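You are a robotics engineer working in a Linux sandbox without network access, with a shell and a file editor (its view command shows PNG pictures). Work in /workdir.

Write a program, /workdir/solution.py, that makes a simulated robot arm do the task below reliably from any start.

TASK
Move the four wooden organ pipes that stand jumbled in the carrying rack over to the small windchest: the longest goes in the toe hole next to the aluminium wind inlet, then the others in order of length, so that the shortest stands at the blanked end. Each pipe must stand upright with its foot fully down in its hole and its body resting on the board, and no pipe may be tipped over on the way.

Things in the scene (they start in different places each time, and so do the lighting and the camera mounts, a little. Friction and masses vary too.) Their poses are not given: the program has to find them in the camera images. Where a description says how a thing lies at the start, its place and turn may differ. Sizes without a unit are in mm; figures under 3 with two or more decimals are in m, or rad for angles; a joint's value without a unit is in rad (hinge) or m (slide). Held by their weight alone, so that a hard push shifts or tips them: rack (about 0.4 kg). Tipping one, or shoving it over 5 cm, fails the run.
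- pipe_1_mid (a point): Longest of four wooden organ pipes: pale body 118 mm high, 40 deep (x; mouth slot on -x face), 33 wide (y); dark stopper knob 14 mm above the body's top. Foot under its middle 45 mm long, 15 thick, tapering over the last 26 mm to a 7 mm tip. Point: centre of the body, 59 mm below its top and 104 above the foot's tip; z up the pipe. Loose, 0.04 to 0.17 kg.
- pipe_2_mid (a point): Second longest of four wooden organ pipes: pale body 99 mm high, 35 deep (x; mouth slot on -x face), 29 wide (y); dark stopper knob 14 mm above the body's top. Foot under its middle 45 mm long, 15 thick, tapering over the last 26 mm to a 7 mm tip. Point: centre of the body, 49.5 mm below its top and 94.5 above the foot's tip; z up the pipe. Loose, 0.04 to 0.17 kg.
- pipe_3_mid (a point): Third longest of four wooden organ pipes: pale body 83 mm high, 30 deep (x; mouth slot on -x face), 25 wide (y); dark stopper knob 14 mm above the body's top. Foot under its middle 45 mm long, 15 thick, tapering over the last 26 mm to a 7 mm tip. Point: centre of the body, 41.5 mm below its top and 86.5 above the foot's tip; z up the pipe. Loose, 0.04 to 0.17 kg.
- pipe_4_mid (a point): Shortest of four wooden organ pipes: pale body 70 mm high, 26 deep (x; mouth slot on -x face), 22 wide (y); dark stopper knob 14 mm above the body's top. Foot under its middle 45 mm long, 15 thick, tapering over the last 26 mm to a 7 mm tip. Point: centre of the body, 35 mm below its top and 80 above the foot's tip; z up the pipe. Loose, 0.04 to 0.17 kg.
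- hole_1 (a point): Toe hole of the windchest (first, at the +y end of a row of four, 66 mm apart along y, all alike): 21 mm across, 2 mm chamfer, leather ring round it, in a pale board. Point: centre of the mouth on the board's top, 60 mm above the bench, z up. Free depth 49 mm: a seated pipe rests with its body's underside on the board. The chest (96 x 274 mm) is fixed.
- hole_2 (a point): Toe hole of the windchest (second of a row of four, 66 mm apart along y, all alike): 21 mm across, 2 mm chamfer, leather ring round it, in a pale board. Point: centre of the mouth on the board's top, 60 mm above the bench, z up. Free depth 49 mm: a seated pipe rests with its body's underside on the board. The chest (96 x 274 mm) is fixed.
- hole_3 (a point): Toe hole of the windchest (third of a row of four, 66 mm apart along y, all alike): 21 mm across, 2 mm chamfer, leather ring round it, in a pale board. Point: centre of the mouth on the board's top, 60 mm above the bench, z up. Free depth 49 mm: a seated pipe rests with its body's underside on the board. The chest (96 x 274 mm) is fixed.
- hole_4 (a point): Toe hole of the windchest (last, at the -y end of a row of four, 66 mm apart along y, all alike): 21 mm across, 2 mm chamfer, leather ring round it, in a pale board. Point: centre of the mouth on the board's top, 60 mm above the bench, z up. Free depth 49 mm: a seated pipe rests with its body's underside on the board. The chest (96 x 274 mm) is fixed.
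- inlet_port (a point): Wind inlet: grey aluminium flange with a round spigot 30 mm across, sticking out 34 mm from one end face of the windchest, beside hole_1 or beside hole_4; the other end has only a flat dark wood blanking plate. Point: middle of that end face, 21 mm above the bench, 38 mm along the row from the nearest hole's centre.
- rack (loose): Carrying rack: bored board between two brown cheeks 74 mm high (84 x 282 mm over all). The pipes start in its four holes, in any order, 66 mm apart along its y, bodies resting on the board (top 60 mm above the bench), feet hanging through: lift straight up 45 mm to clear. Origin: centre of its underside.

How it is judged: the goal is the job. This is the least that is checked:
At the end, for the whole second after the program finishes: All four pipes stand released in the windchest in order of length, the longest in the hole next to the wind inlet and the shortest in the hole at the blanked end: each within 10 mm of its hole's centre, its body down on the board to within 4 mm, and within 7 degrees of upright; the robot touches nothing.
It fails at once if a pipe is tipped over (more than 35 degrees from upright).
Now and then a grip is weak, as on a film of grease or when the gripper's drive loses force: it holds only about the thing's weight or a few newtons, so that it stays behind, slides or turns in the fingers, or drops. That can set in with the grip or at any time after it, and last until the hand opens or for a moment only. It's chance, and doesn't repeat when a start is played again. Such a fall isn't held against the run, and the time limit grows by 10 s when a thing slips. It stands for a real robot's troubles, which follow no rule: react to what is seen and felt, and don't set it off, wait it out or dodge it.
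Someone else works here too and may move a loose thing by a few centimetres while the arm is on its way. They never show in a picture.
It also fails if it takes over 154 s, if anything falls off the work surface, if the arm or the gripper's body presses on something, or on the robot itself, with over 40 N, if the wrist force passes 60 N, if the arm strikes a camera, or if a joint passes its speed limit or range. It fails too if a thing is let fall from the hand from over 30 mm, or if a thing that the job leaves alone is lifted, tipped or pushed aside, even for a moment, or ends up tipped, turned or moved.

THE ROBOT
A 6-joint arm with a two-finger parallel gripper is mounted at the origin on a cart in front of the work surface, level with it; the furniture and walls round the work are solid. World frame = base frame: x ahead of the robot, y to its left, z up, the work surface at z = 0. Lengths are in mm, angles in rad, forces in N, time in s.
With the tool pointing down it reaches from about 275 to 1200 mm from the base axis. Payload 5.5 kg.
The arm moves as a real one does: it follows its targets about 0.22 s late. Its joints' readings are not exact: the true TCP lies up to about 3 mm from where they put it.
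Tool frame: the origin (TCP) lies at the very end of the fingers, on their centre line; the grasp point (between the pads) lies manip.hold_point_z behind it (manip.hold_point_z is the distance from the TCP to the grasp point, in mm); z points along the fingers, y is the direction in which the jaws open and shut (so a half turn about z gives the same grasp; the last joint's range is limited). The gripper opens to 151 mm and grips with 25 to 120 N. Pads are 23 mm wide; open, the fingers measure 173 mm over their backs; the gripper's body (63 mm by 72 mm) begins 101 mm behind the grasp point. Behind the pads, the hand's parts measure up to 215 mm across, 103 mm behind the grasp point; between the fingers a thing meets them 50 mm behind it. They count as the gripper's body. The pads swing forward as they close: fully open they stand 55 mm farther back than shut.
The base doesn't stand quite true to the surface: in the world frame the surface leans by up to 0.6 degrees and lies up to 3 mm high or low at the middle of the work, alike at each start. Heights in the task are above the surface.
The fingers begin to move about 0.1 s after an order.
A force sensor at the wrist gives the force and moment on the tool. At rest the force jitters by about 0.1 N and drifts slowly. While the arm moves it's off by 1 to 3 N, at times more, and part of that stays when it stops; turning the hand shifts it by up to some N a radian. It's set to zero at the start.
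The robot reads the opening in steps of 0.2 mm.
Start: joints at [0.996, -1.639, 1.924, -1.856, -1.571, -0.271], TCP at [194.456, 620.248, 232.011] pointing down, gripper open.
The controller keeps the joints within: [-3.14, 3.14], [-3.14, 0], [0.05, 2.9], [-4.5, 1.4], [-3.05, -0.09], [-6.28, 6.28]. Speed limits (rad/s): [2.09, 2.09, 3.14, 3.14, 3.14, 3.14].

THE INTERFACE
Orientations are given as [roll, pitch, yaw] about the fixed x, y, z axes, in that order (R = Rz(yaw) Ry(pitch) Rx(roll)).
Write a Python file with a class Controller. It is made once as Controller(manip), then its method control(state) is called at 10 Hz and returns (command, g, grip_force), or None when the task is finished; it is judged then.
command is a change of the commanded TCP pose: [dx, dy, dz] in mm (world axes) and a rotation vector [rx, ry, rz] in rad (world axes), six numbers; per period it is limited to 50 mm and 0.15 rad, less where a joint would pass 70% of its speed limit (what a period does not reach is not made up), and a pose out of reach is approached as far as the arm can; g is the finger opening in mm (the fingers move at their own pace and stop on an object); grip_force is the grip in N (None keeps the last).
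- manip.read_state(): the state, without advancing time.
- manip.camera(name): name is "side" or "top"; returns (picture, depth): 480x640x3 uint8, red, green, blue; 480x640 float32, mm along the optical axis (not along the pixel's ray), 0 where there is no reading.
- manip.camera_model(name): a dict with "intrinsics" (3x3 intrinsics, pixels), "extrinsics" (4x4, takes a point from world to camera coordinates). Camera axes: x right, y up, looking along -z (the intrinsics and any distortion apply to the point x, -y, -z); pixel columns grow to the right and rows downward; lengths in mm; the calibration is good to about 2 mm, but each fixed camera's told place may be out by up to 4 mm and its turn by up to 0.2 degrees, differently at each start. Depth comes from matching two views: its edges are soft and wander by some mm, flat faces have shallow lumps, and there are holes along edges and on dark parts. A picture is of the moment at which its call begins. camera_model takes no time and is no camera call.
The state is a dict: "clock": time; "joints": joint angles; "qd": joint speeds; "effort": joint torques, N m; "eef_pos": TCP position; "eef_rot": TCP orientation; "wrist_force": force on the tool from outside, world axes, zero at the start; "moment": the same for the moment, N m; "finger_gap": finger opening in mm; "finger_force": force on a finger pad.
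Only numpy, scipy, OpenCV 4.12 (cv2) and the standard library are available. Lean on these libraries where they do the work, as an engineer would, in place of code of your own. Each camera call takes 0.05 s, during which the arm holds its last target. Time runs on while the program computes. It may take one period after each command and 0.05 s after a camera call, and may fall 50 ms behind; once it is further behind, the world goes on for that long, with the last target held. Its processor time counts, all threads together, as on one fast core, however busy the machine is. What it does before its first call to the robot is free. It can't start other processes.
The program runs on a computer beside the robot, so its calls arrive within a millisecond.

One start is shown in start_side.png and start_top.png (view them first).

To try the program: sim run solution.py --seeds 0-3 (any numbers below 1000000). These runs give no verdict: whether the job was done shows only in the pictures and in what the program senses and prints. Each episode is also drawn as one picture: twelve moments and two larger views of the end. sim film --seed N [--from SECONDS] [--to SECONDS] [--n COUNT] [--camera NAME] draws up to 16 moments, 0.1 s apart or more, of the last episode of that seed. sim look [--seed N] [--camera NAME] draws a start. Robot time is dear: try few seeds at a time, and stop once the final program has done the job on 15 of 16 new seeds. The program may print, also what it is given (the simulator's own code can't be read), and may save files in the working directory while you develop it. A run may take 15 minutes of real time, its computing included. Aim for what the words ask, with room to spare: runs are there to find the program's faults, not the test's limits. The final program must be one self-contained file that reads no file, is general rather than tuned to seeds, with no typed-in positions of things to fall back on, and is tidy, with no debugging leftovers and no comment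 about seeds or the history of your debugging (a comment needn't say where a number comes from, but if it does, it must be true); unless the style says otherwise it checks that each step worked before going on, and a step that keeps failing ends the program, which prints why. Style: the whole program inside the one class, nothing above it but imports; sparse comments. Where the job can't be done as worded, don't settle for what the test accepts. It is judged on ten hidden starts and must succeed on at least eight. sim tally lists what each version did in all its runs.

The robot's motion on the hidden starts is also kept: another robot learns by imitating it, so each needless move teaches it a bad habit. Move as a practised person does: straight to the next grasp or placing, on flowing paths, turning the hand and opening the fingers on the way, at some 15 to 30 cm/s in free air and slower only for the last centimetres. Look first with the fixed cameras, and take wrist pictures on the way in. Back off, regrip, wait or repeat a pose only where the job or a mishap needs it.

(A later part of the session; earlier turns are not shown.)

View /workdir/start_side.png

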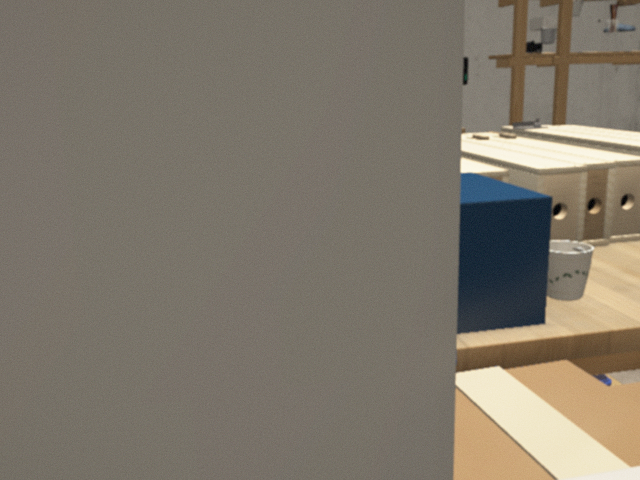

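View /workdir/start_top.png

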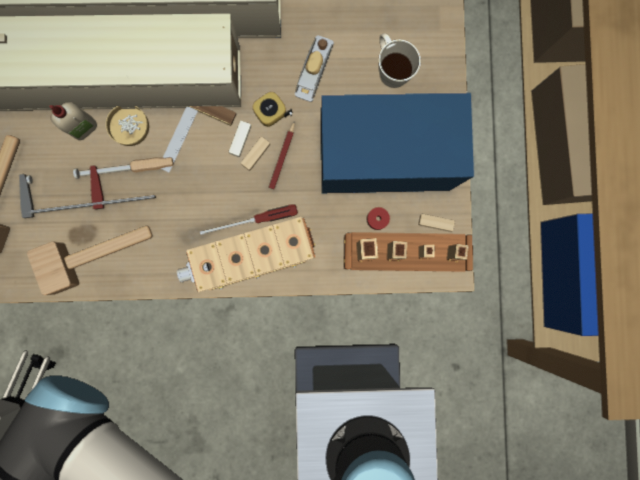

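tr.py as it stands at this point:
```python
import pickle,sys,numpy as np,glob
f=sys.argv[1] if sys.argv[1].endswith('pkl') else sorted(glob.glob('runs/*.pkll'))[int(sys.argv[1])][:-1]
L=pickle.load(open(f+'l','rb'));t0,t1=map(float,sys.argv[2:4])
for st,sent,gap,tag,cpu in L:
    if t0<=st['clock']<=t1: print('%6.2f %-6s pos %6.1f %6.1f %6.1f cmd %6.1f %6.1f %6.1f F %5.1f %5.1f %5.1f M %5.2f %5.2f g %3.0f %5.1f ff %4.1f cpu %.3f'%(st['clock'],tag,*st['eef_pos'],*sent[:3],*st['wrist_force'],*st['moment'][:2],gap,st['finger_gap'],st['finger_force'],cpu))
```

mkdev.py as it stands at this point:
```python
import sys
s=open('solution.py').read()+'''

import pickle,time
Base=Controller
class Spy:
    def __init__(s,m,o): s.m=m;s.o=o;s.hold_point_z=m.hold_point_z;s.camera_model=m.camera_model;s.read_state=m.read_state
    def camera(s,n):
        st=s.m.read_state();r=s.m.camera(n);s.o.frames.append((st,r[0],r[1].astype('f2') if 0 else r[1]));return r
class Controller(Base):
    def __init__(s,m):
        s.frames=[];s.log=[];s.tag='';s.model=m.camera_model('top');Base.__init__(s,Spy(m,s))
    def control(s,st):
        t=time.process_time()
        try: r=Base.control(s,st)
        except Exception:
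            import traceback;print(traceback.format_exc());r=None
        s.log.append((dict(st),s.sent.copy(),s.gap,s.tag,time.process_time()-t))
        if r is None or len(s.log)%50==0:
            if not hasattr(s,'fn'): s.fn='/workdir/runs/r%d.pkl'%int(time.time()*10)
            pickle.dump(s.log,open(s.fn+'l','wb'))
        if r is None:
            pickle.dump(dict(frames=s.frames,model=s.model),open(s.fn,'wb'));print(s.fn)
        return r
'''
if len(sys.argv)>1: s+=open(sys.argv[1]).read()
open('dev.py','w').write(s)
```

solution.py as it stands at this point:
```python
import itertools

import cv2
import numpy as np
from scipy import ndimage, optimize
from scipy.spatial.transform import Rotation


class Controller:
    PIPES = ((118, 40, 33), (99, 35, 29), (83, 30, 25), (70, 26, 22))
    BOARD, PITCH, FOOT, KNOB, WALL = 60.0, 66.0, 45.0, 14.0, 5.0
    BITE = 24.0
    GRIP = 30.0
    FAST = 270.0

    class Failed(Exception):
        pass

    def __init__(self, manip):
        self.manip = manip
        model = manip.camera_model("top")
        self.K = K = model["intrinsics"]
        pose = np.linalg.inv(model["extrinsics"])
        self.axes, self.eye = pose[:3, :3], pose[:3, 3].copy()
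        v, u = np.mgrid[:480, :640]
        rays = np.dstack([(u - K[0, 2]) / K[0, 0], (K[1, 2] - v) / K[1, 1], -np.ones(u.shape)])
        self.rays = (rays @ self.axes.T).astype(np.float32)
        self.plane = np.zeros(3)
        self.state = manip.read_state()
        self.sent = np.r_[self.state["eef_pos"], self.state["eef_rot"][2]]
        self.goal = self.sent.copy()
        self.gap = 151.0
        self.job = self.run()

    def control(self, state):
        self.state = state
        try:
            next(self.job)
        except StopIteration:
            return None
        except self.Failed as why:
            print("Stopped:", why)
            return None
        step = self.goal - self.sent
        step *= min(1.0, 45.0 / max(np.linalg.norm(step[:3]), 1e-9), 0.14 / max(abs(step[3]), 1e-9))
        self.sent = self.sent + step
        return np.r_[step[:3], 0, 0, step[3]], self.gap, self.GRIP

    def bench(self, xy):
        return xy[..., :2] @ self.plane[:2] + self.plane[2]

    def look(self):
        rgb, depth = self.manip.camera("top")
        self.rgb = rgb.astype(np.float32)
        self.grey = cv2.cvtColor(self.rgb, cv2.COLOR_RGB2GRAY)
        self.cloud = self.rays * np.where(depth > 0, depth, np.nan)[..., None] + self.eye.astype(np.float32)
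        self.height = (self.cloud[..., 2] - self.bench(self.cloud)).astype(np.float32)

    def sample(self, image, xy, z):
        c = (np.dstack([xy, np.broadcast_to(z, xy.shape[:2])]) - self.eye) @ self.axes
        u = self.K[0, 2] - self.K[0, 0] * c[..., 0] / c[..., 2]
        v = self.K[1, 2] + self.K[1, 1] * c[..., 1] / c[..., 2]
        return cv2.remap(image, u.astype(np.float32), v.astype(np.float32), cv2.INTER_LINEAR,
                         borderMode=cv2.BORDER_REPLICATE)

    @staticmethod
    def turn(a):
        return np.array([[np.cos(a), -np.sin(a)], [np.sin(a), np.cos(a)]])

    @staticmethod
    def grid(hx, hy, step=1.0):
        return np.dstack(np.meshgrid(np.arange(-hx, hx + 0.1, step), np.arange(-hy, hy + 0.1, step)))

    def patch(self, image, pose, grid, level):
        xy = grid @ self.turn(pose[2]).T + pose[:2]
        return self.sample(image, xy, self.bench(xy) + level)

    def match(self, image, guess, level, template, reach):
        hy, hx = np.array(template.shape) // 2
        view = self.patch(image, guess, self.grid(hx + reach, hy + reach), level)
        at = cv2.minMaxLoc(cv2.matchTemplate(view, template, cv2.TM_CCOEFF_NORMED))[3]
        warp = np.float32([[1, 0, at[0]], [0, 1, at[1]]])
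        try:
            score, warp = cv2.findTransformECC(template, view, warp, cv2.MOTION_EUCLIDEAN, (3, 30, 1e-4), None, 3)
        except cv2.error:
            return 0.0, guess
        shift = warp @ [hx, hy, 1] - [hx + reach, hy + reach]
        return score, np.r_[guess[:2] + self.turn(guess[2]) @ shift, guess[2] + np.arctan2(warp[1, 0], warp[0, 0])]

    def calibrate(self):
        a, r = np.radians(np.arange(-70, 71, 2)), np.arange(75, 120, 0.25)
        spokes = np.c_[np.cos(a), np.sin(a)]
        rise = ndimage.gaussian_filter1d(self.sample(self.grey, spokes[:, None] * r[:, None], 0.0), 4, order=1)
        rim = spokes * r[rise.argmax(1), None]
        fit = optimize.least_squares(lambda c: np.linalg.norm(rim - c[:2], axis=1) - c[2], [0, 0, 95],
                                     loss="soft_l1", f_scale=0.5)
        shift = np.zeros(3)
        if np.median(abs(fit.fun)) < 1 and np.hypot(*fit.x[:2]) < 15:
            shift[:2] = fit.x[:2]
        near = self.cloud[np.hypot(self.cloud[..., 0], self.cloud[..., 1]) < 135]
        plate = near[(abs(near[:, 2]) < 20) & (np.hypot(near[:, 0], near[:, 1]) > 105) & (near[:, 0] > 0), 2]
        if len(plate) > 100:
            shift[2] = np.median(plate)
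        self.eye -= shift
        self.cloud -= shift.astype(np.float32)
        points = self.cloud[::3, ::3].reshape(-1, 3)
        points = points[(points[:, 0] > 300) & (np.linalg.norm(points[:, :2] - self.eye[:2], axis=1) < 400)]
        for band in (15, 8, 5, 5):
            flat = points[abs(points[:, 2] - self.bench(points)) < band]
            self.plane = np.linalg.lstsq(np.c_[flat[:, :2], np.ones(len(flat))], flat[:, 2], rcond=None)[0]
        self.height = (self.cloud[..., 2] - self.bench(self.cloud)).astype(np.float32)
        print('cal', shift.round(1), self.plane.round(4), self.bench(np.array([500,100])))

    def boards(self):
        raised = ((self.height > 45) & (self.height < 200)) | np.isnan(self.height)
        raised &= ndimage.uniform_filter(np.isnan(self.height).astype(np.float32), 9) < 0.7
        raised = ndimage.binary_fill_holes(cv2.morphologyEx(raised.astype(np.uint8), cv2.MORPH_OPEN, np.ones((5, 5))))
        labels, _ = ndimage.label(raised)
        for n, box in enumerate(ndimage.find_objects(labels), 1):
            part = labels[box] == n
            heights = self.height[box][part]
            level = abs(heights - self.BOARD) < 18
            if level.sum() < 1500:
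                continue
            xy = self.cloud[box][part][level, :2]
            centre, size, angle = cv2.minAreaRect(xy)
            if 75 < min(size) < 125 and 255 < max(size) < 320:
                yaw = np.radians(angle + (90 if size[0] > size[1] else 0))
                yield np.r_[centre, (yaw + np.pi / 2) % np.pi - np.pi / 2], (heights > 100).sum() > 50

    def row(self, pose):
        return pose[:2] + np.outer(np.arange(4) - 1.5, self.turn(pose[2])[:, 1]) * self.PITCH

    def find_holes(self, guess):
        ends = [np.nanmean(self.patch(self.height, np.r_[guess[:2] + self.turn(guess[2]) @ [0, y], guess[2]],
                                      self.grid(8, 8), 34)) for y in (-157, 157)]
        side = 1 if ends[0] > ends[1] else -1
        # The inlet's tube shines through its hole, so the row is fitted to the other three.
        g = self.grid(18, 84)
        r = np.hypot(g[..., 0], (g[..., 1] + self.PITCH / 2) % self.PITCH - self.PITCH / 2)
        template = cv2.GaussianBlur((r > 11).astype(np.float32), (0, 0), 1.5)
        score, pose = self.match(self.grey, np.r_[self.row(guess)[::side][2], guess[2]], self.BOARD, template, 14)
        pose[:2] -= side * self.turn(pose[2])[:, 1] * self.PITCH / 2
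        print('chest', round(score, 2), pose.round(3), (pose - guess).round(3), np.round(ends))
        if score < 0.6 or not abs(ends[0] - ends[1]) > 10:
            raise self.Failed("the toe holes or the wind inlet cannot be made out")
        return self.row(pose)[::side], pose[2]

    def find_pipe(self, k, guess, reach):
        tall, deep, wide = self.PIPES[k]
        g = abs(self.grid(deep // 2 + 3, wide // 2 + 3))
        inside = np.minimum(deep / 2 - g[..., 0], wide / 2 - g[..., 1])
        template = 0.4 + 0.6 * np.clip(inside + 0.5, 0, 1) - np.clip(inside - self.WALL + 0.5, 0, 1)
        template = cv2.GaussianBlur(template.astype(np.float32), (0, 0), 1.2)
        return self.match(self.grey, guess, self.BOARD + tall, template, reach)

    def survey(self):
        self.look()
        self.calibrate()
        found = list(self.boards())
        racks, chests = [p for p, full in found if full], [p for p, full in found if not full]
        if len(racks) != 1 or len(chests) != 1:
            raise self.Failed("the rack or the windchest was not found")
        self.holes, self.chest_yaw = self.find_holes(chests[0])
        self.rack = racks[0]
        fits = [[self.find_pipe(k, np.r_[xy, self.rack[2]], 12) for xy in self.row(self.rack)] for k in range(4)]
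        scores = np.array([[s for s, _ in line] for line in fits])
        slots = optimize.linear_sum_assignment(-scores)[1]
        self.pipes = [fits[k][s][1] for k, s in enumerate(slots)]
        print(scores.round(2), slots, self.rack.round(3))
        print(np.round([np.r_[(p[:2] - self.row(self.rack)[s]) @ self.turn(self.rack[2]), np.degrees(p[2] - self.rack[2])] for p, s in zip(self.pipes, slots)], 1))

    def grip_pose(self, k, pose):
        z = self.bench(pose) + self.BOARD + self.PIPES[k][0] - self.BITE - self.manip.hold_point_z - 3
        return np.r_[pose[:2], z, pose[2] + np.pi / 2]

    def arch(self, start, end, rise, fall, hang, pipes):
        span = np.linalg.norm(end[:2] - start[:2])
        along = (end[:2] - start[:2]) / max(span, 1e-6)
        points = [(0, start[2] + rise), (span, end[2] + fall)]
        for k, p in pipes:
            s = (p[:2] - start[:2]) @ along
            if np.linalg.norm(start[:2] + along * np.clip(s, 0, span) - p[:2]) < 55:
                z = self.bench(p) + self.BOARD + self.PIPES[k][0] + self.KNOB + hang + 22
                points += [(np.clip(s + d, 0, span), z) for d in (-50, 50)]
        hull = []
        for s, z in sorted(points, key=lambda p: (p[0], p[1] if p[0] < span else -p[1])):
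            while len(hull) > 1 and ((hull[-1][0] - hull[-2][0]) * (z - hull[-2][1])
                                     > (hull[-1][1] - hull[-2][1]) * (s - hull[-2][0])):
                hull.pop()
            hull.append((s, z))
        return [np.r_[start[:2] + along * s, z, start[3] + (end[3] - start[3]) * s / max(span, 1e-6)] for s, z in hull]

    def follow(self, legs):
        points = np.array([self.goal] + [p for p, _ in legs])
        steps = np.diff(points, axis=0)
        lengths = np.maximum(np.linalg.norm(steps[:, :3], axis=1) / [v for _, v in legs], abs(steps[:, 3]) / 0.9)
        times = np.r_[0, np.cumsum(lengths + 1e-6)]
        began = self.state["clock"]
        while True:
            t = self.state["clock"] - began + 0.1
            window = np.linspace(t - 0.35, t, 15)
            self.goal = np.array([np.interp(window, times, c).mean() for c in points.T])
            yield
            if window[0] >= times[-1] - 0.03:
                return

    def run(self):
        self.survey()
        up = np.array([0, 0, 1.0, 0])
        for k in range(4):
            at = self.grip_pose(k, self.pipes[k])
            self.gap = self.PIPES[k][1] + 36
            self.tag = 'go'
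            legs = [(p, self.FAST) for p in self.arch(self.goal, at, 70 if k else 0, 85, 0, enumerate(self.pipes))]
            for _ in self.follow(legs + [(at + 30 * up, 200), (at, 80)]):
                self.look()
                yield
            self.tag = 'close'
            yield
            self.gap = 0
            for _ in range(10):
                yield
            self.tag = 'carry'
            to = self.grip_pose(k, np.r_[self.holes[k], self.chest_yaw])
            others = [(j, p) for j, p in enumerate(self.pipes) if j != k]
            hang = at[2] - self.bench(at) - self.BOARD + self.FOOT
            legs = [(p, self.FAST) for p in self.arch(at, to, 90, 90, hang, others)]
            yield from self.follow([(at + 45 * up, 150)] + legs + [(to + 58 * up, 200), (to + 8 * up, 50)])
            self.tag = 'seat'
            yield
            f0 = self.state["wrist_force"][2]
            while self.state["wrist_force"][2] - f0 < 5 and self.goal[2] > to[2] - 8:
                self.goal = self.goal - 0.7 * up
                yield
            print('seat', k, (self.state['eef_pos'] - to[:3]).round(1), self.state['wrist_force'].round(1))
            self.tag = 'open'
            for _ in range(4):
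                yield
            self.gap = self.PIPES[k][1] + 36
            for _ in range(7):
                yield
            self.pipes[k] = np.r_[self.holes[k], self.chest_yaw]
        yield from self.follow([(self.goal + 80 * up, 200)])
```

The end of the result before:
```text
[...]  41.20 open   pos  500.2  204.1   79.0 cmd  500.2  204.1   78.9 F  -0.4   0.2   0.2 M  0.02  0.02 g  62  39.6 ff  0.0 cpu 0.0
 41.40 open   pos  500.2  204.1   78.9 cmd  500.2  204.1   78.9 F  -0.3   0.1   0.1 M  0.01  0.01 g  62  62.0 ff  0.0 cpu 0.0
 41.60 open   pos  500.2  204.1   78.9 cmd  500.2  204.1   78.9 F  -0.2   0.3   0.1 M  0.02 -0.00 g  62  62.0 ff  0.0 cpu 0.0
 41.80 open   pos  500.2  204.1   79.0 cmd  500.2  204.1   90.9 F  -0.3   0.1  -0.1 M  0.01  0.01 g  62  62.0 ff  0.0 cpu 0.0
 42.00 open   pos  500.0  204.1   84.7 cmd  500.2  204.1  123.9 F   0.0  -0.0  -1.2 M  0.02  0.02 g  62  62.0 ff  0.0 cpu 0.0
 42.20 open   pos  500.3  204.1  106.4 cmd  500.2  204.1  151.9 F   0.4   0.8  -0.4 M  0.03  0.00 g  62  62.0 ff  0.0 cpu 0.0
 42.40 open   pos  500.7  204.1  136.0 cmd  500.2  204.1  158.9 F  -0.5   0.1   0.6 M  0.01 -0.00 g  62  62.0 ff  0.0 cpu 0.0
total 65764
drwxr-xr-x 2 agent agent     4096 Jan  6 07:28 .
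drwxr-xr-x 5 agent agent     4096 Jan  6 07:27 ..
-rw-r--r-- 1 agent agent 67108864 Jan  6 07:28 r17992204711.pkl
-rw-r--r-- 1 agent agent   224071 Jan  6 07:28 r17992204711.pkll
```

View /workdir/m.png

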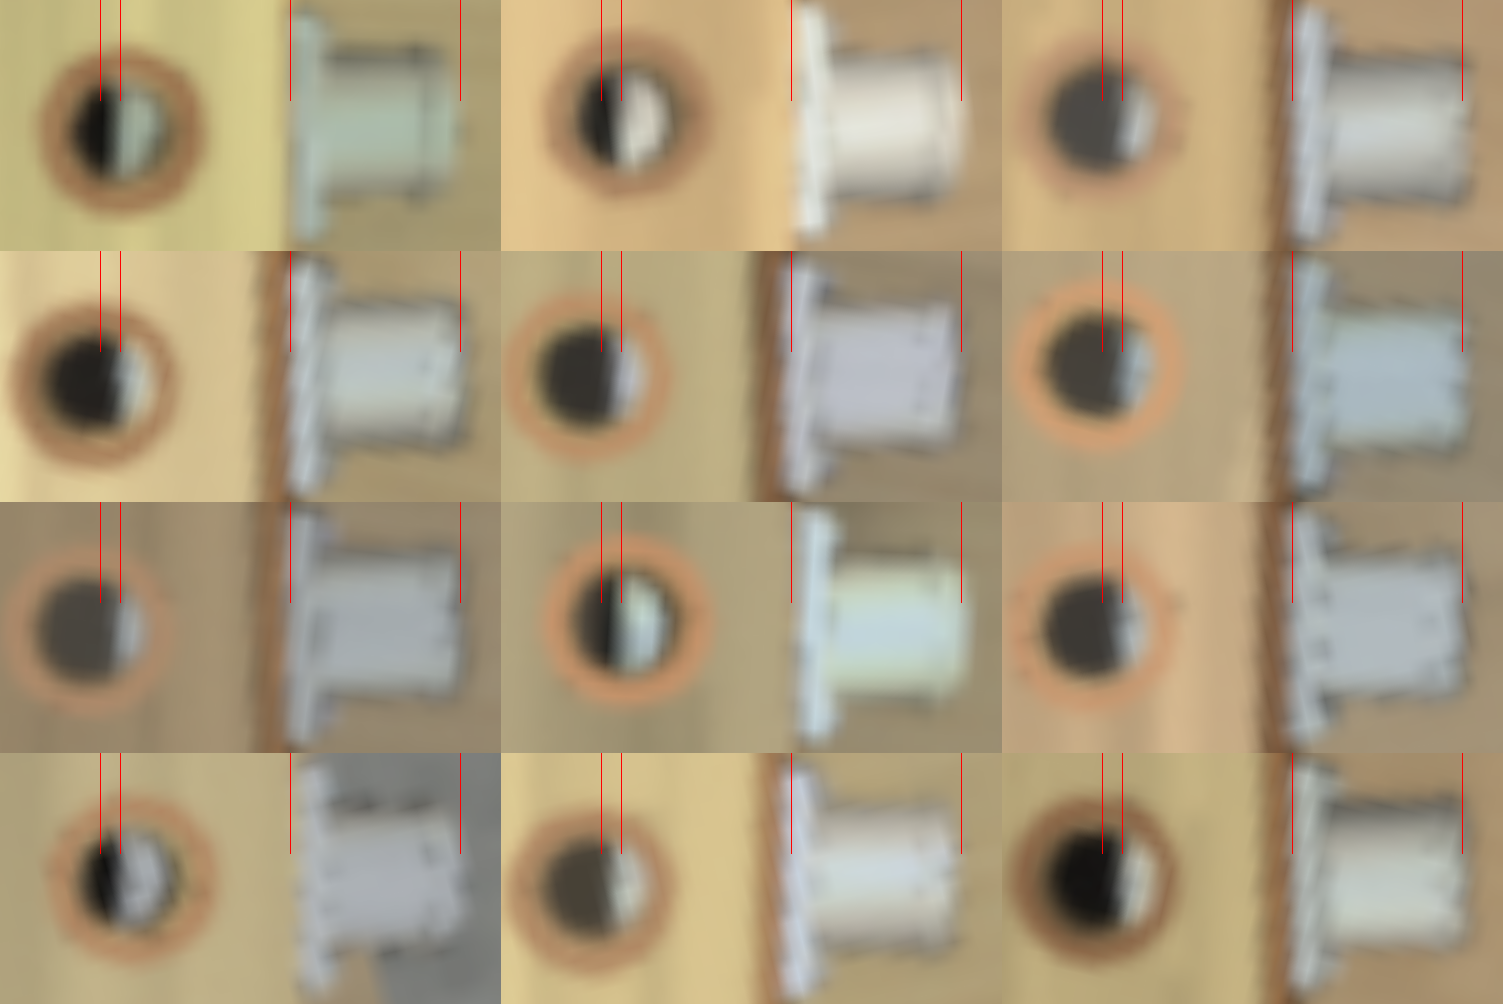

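```bash
cd /workdir; rm runs/*.pkl; sed -i "s/s.o.frames.append((st,r\[0\],r\[1\].astype('f2') if 0 else r\[1\]))/s.o.frames.append((st,r[0],r[1]))/" mkdev.py
python3 - <<'E'
s=open('mkdev.py').read()
s=s.replace("pickle.dump(dict(frames=s.frames,model=s.model),open(s.fn,'wb'));print(s.fn)",
"""for n in range(0,len(s.frames),30): pickle.dump(dict(frames=[(a,b,c.round().astype('u2')) for a,b,c in s.frames[n:n+30]],model=s.model),open(s.fn+'.%02d'%(n//30),'wb'))
            print(s.fn)""")
open('mkdev.py','w').write(s)
s=open('solution.py').read()
s=s.replace("GRIP = 30.0","GRIP = 25.0").replace("return self.row(pose)[::side], pose[2]","""holes = self.row(pose)[::side]
        holes[0] += (holes[1] - holes[0]) * 2.5 / self.PITCH
        return holes, pose[2]""")
open('solution.py','w').write(s)
t=s.replace("""            self.tag = 'open'
""","""            if k==3:
                self.tag='press'
                for _ in range(14):
                    if self.state['wrist_force'][2]>50: break
                    self.goal=self.goal-.7*up
                    yield
                print('press',self.state['wrist_force'].round(1),self.state['finger_force'])
            self.tag = 'open'
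""").replace("""                self.look()
                yield
""","""                self.look()
                sc,p=self.find_pipe(k,self.pipes[k],45)
                if sc>.9 and np.linalg.norm(p[:2]-self.pipes[k][:2])>5: print('moved',k,self.state['clock'],self.state['eef_pos'].round(),self.pipes[k].round(2),p.round(2))
                yield
""")
open('exp.py','w').write(t)
E
sed -i "s/open('solution.py')/open(__import__('os').environ.get('SRC','solution.py'))/" mkdev.py; SRC=exp.py python3 mkdev.py; sim run dev.py --seeds 1-4 | grep -vE "^\s+\[|cal|chest"
```

```text
seed 1: stopped at 38.37 s: the force at the wrist passed 60 N (38.37 s)
  peaks (forces smoothed over 0.04 s; joint_speed as a share of its limit): {'wrist_N': 61.51, 'joint_speed': 0.29}
  printed:
    seat 0 [ 0.5 -0.9  1.3] [-2.5 -3.5 13. ]
    seat 1 [ 0.4 -0.5  2.4] [-2.6 -1.7 12.5]
    seat 2 [ 0.1 -0.1  1.2] [-2.4 -0.2  8.6]
    seat 3 [ 0.2 -0.1  1.4] [-3.6  0.5 11.7]
    press [-19.9   3.   61.8] 31.75827383995056
seed 2: stopped at 8.61 s: the force at the wrist passed 60 N (8.61 s)
  peaks (forces smoothed over 0.04 s; joint_speed as a share of its limit): {'wrist_N': 60.34, 'joint_speed': 0.38}
  printed:
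    seat 0 [ 1.9 -0.4 11.4] [-13.9  -5.5  48.1]
seed 3: stopped at 40.18 s: the force at the wrist passed 60 N (40.18 s)
  peaks (forces smoothed over 0.04 s; joint_speed as a share of its limit): {'wrist_N': 60.39, 'joint_speed': 0.3}
  printed:
    seat 0 [ 0.2 -0.1 -0.7] [-2.7  1.1 10.4]
    seat 1 [ 0.3 -0.2 -0.6] [-2.1  0.7 10.9]
    seat 2 [ 0.3 -0.2  1.5] [-1.4  0.7 10.4]
    seat 3 [ 0.4 -0.3 -1.9] [-2.4  2.  13.8]
    press [-9.7  7.9 58. ] 32.04763501882553
seed 4: stopped at 40.97 s: the force at the wrist passed 60 N (40.97 s, 0.05 s of it while the program computed)
  peaks (forces smoothed over 0.04 s; joint_speed as a share of its limit): {'wrist_N': 60.45, 'joint_speed': 0.38}
  printed:
    seat 0 [ 0.2  0.2 -0. ] [-1.9  1.3  9.6]
    seat 1 [ 0.1  0.  -0.1] [-1.8 -0.5  7.7]
    seat 2 [ 0.4  0.2 -0.5] [-2.9 -1.  13.2]
    seat 3 [ 0.4  0.2 -0.5] [-2.3 -0.9 11.9]
    press [-13.4  -3.6  51.4] 31.086198091506958
seed 1 drawn, picture: /workdir/pics/film_17_1.png
seed 2 drawn, picture: /workdir/pics/film_17_2.png
seed 3 drawn, picture: /workdir/pics/film_17_3.png
seed 4 drawn, picture: /workdir/pics/film_17_4.png
4 run
```

```bash
cd /workdir; for i in -1 -2 -3 -4; do python3 tr.py $i 0 100 | tail -1; done; ls runs; sim film --seed 2 --camera top --from 0 --to 8.6 --n 12; sim film --seed 1 --camera side --from 1 --to 10 --n 12
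```

View /workdir/pics/film_17_2.png

```text
  6.20 carry  pos  450.2  -24.6  290.6 cmd  475.5   52.8  295.3 F   0.3   0.1  -0.9 M -0.04  0.01 g   0  39.0 ff 32.5 cpu 0.000
 38.85 seat   pos  500.6  398.6   97.8 cmd  500.7  398.6   95.5 F  -0.2  -0.1  -0.9 M  0.01 -0.00 g   0  25.3 ff 24.9 cpu 0.000
 33.85 carry  pos  488.4  316.3   92.6 cmd  488.6  316.4  124.1 F   0.5   0.3  -1.2 M  0.02  0.00 g   0  25.3 ff 24.8 cpu 0.000
 38.55 seat   pos  457.8 -170.5   88.1 cmd  457.8 -170.5   86.0 F   0.1  -0.2  -0.5 M  0.02 -0.01 g   0  25.3 ff 24.8 cpu 0.000
r17992204711.pkll
r17992206739.pkll
r17992206744.pkll
r17992206753.pkll
r17992206880.pkll
picture: /workdir/pics/part_0_2.png
picture: /workdir/pics/part_1_1.png
```

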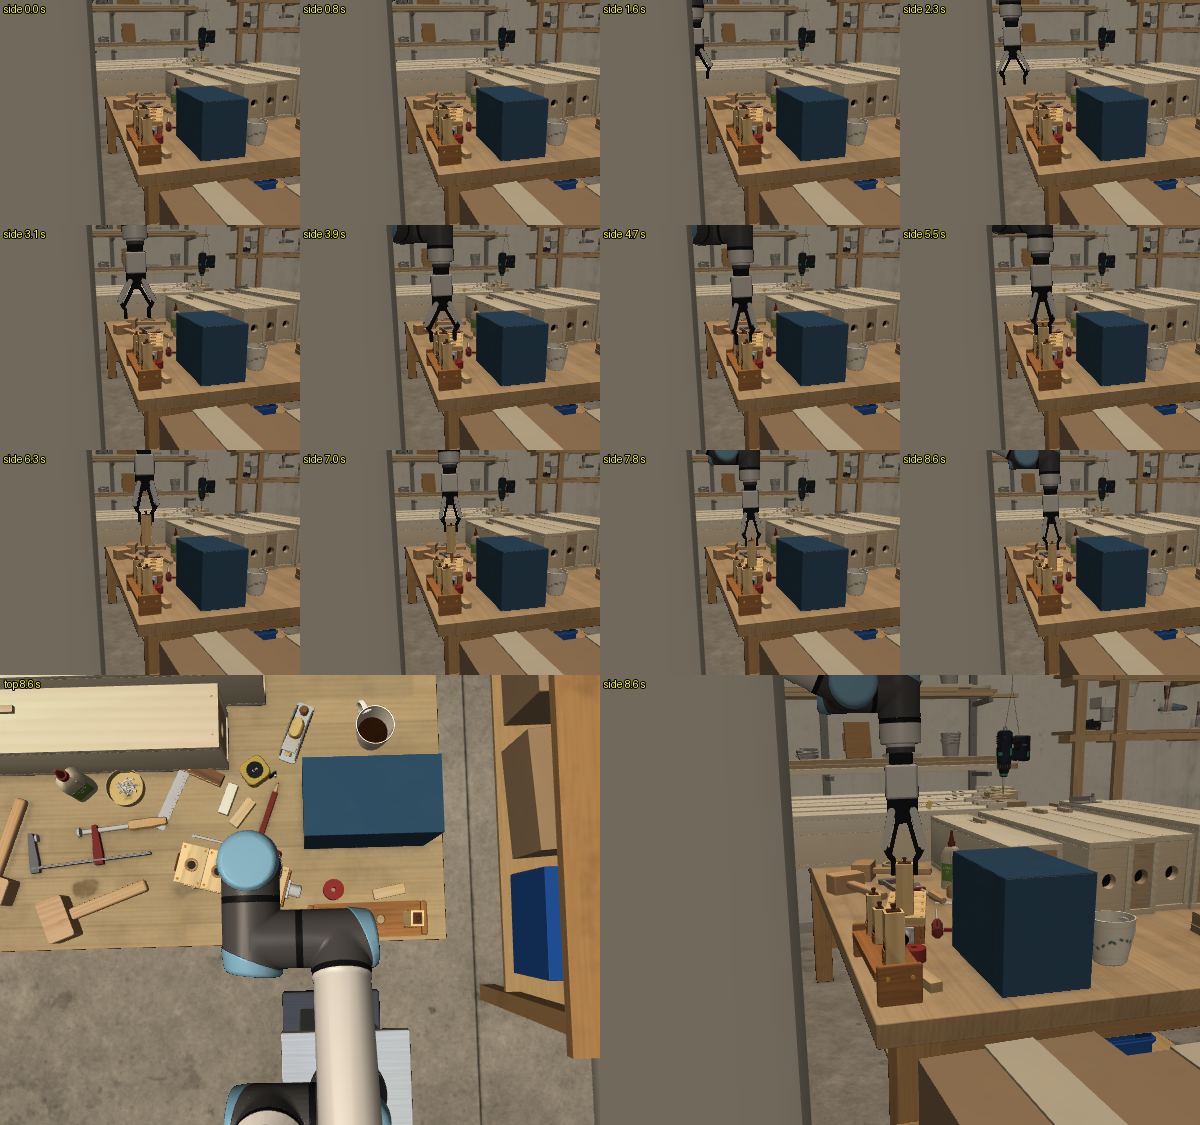

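```bash
cd /workdir; python3 tr.py -1 4 7; sim film --seed 2 --camera side --from 4.6 --to 6.4 --n 9
```

View /workdir/pics/part_2_2.png

```text
  4.00 close  pos  425.5  -92.1  134.7 cmd  425.6  -92.2  132.5 F   0.3   0.3  -0.2 M  0.01 -0.01 g   0  76.0 ff  0.0 cpu 0.000
  4.10 close  pos  425.6  -92.2  133.5 cmd  425.6  -92.2  132.5 F   0.2  -0.2  -0.2 M  0.01 -0.03 g   0  61.6 ff  0.0 cpu 0.000
  4.20 close  pos  425.6  -92.2  132.9 cmd  425.6  -92.2  132.5 F  -0.1  -0.1   0.0 M  0.02 -0.02 g   0  45.7 ff  0.0 cpu 0.000
  4.30 close  pos  425.8  -92.3  132.9 cmd  425.6  -92.2  132.5 F  -0.5   0.4   5.0 M  0.25  0.43 g   0  39.6 ff 25.1 cpu 0.000
  4.40 close  pos  425.8  -92.4  132.9 cmd  425.6  -92.2  132.5 F  -1.0   0.6   5.8 M  0.32  0.66 g   0  39.6 ff 25.2 cpu 0.000
  4.50 close  pos  425.8  -92.3  132.7 cmd  425.6  -92.2  132.5 F   0.3   0.1   0.3 M -0.02 -0.04 g   0  39.6 ff 18.5 cpu 0.000
  4.60 close  pos  425.7  -92.3  132.6 cmd  425.6  -92.2  132.5 F   0.5   0.0   1.1 M  0.01 -0.15 g   0  39.7 ff  9.3 cpu 0.000
  4.70 close  pos  425.7  -92.3  132.6 cmd  425.6  -92.2  132.5 F   0.5   0.0   1.1 M  0.01 -0.16 g   0  39.7 ff  9.1 cpu 0.000
  4.80 close  pos  425.7  -92.3  132.6 cmd  425.6  -92.2  132.5 F   0.5   0.0   1.1 M  0.01 -0.17 g   0  39.7 ff  9.1 cpu 0.000
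  4.90 carry  pos  425.7  -92.3  132.6 cmd  425.6  -92.2  135.0 F   0.5   0.0   1.0 M  0.01 -0.17 g   0  39.7 ff  9.1 cpu 0.000
  5.00 carry  pos  425.7  -92.2  132.6 cmd  425.6  -92.2  141.5 F   0.2   0.1  -0.9 M  0.03 -0.05 g   0  39.7 ff  8.9 cpu 0.000
  5.10 carry  pos  425.5  -92.1  133.5 cmd  425.6  -92.2  152.0 F   0.5  -0.3  -1.5 M  0.01 -0.06 g   0  39.7 ff  8.9 cpu 0.000
  5.20 carry  pos  425.5  -92.1  136.8 cmd  425.6  -92.2  168.2 F   0.2  -0.0  -1.9 M  0.02 -0.05 g   0  39.7 ff  8.6 cpu 0.000
  5.30 carry  pos  425.5  -92.1  143.3 cmd  425.7  -92.0  188.4 F  -0.0   0.2  -2.0 M  0.02 -0.06 g   0  39.7 ff  7.0 cpu 0.000
  5.40 carry  pos  425.5  -92.1  154.0 cmd  426.2  -90.6  211.7 F  -0.3   0.8  -2.0 M  0.03 -0.01 g   0  39.0 ff 32.5 cpu 0.000
  5.50 carry  pos  425.8  -92.1  169.1 cmd  427.2  -87.6  237.8 F  -1.1  -0.2  -2.1 M  0.02 -0.01 g   0  39.0 ff 32.5 cpu 0.000
  5.60 carry  pos  426.2  -91.7  188.1 cmd  429.8  -80.0  260.8 F  -0.3   0.8  -1.3 M -0.00  0.01 g   0  39.0 ff 32.5 cpu 0.000
  5.70 carry  pos  427.1  -90.1  210.3 cmd  434.6  -66.1  278.3 F   0.4  -0.5  -1.3 M -0.06  0.02 g   0  39.0 ff 32.5 cpu 0.000
  5.80 carry  pos  428.7  -86.0  233.5 cmd  441.2  -46.9  289.9 F   0.2  -0.9  -0.9 M -0.13  0.04 g   0  39.0 ff 32.5 cpu 0.000
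  5.90 carry  pos  431.7  -77.7  254.6 cmd  449.5  -22.7  294.7 F   0.1  -2.1  -0.1 M -0.17  0.06 g   0  39.0 ff 32.5 cpu 0.000
  6.00 carry  pos  436.4  -64.4  271.6 cmd  458.2    2.6  297.0 F  -0.6  -1.5  -0.2 M -0.17  0.08 g   0  39.0 ff 32.5 cpu 0.000
  6.10 carry  pos  442.7  -46.3  283.4 cmd  467.0   28.0  297.7 F  -0.8  -0.7  -0.5 M -0.11  0.04 g   0  39.0 ff 32.5 cpu 0.000
  6.20 carry  pos  450.2  -24.6  290.6 cmd  475.5   52.8  295.3 F   0.3   0.1  -0.9 M -0.04  0.01 g   0  39.0 ff 32.5 cpu 0.000
picture: /workdir/pics/part_2_2.png
```

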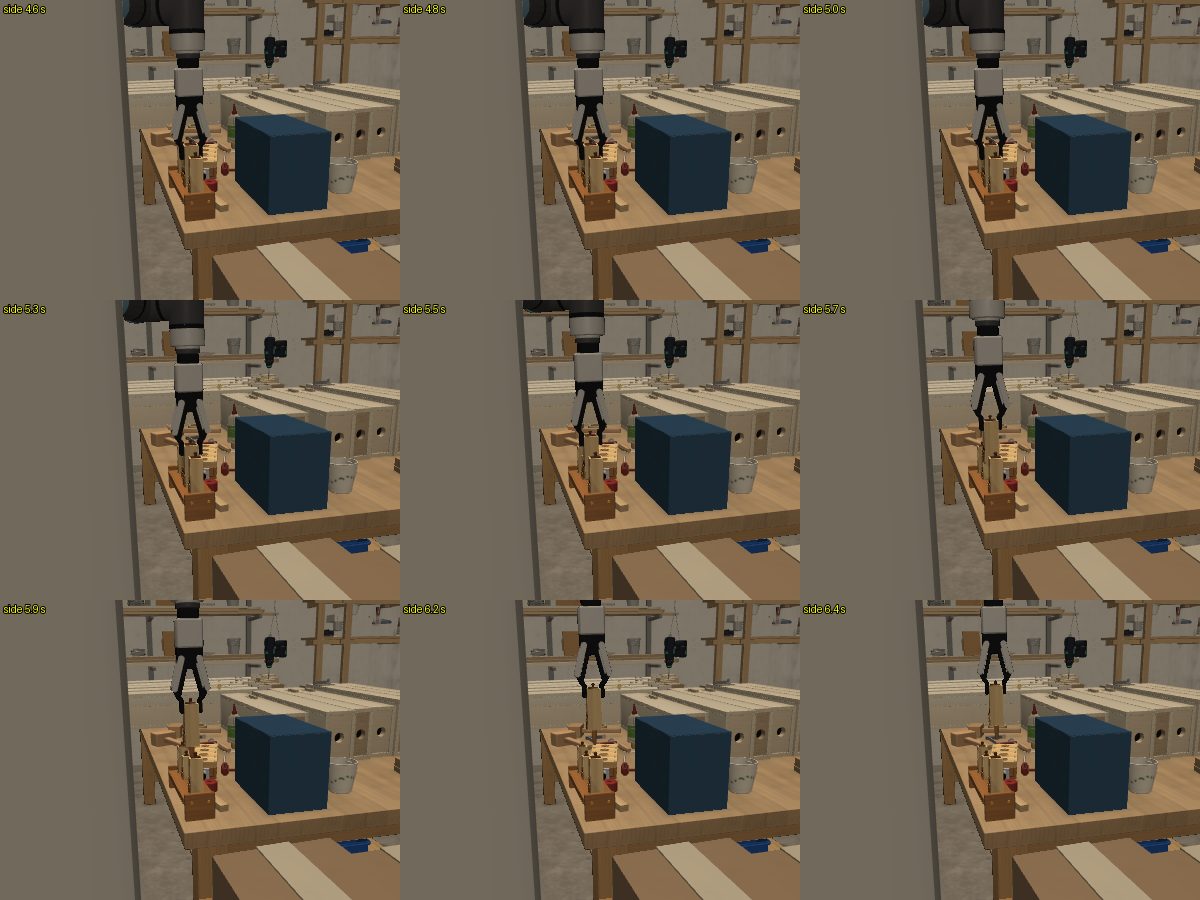

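```bash
cd /workdir; cat > fit.py <<'E'
import pickle,glob,numpy as np
from scipy.optimize import nnls
A=[];b=[]
for f in glob.glob('runs/*.pkll'):
    L=pickle.load(open(f,'rb'))
    t=np.array([l[0]['clock'] for l in L]);P=np.array([l[0]['eef_pos'] for l in L]);C=np.array([l[1][:3] for l in L]);F=np.array([l[0]['wrist_force'][2] for l in L])
    for i in range(12,len(L)):
        if abs(t[i]-t[i-9]-.9)<.001 and abs(F[i])<2.5:
            for a in range(3): A.append(C[i-9:i,a][::-1]-P[i,a]);b.append(0)
A=np.array(A);w=nnls(np.vstack([A,1e4*np.ones(9)]),np.r_[b,1e4])[0];print(w.round(3),np.std(A@w))
for v in (15,20,25,30):
  for kick in (0,8,15,25):
    c=list(-v*.1*np.arange(-12,0)); p0=np.dot(w,c[::-1][:9]); ps=[]
    for j in range(9):
        c.append(p0+(kick if j==0 else 0)); ps.append(np.dot(w,c[::-1][:9])-p0)
    print(v,kick,np.round(ps,1))
E
python3 fit.py
```

```text
[0.037 0.306 0.355 0.166 0.076 0.041 0.009 0.    0.01 ] 0.4304996315977733
15 0 [-1.3 -1.3 -0.6 -0.3 -0.1 -0.  -0.  -0.  -0. ]
15 8 [-1.   1.1  2.2  1.   0.5  0.3  0.1 -0.   0.1]
15 15 [-0.8  3.3  4.7  2.2  1.   0.6  0.1 -0.   0.1]
15 25 [-0.4  6.3  8.3  3.9  1.8  1.   0.2 -0.   0.2]
20 0 [-1.8 -1.8 -0.8 -0.4 -0.2 -0.  -0.  -0.  -0. ]
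20 8 [-1.5  0.7  2.   0.9  0.4  0.3  0.  -0.   0.1]
20 15 [-1.2  2.8  4.5  2.1  1.   0.6  0.1 -0.   0.1]
20 25 [-0.8  5.9  8.   3.8  1.7  1.   0.2 -0.   0.2]
25 0 [-2.2 -2.2 -1.  -0.5 -0.2 -0.1 -0.  -0.1 -0. ]
25 8 [-1.9  0.2  1.8  0.8  0.4  0.3  0.  -0.1  0.1]
25 15 [-1.7  2.4  4.3  2.   0.9  0.6  0.1 -0.1  0.1]
25 25 [-1.3  5.4  7.8  3.7  1.7  1.   0.2 -0.1  0.2]
30 0 [-2.7 -2.6 -1.3 -0.6 -0.3 -0.1 -0.  -0.1 -0. ]
30 8 [-2.4 -0.2  1.6  0.7  0.3  0.3  0.  -0.1  0.1]
30 15 [-2.1  1.9  4.1  1.9  0.9  0.6  0.1 -0.1  0.1]
30 25 [-1.7  5.   7.6  3.6  1.6  1.   0.2 -0.1  0.2]
```

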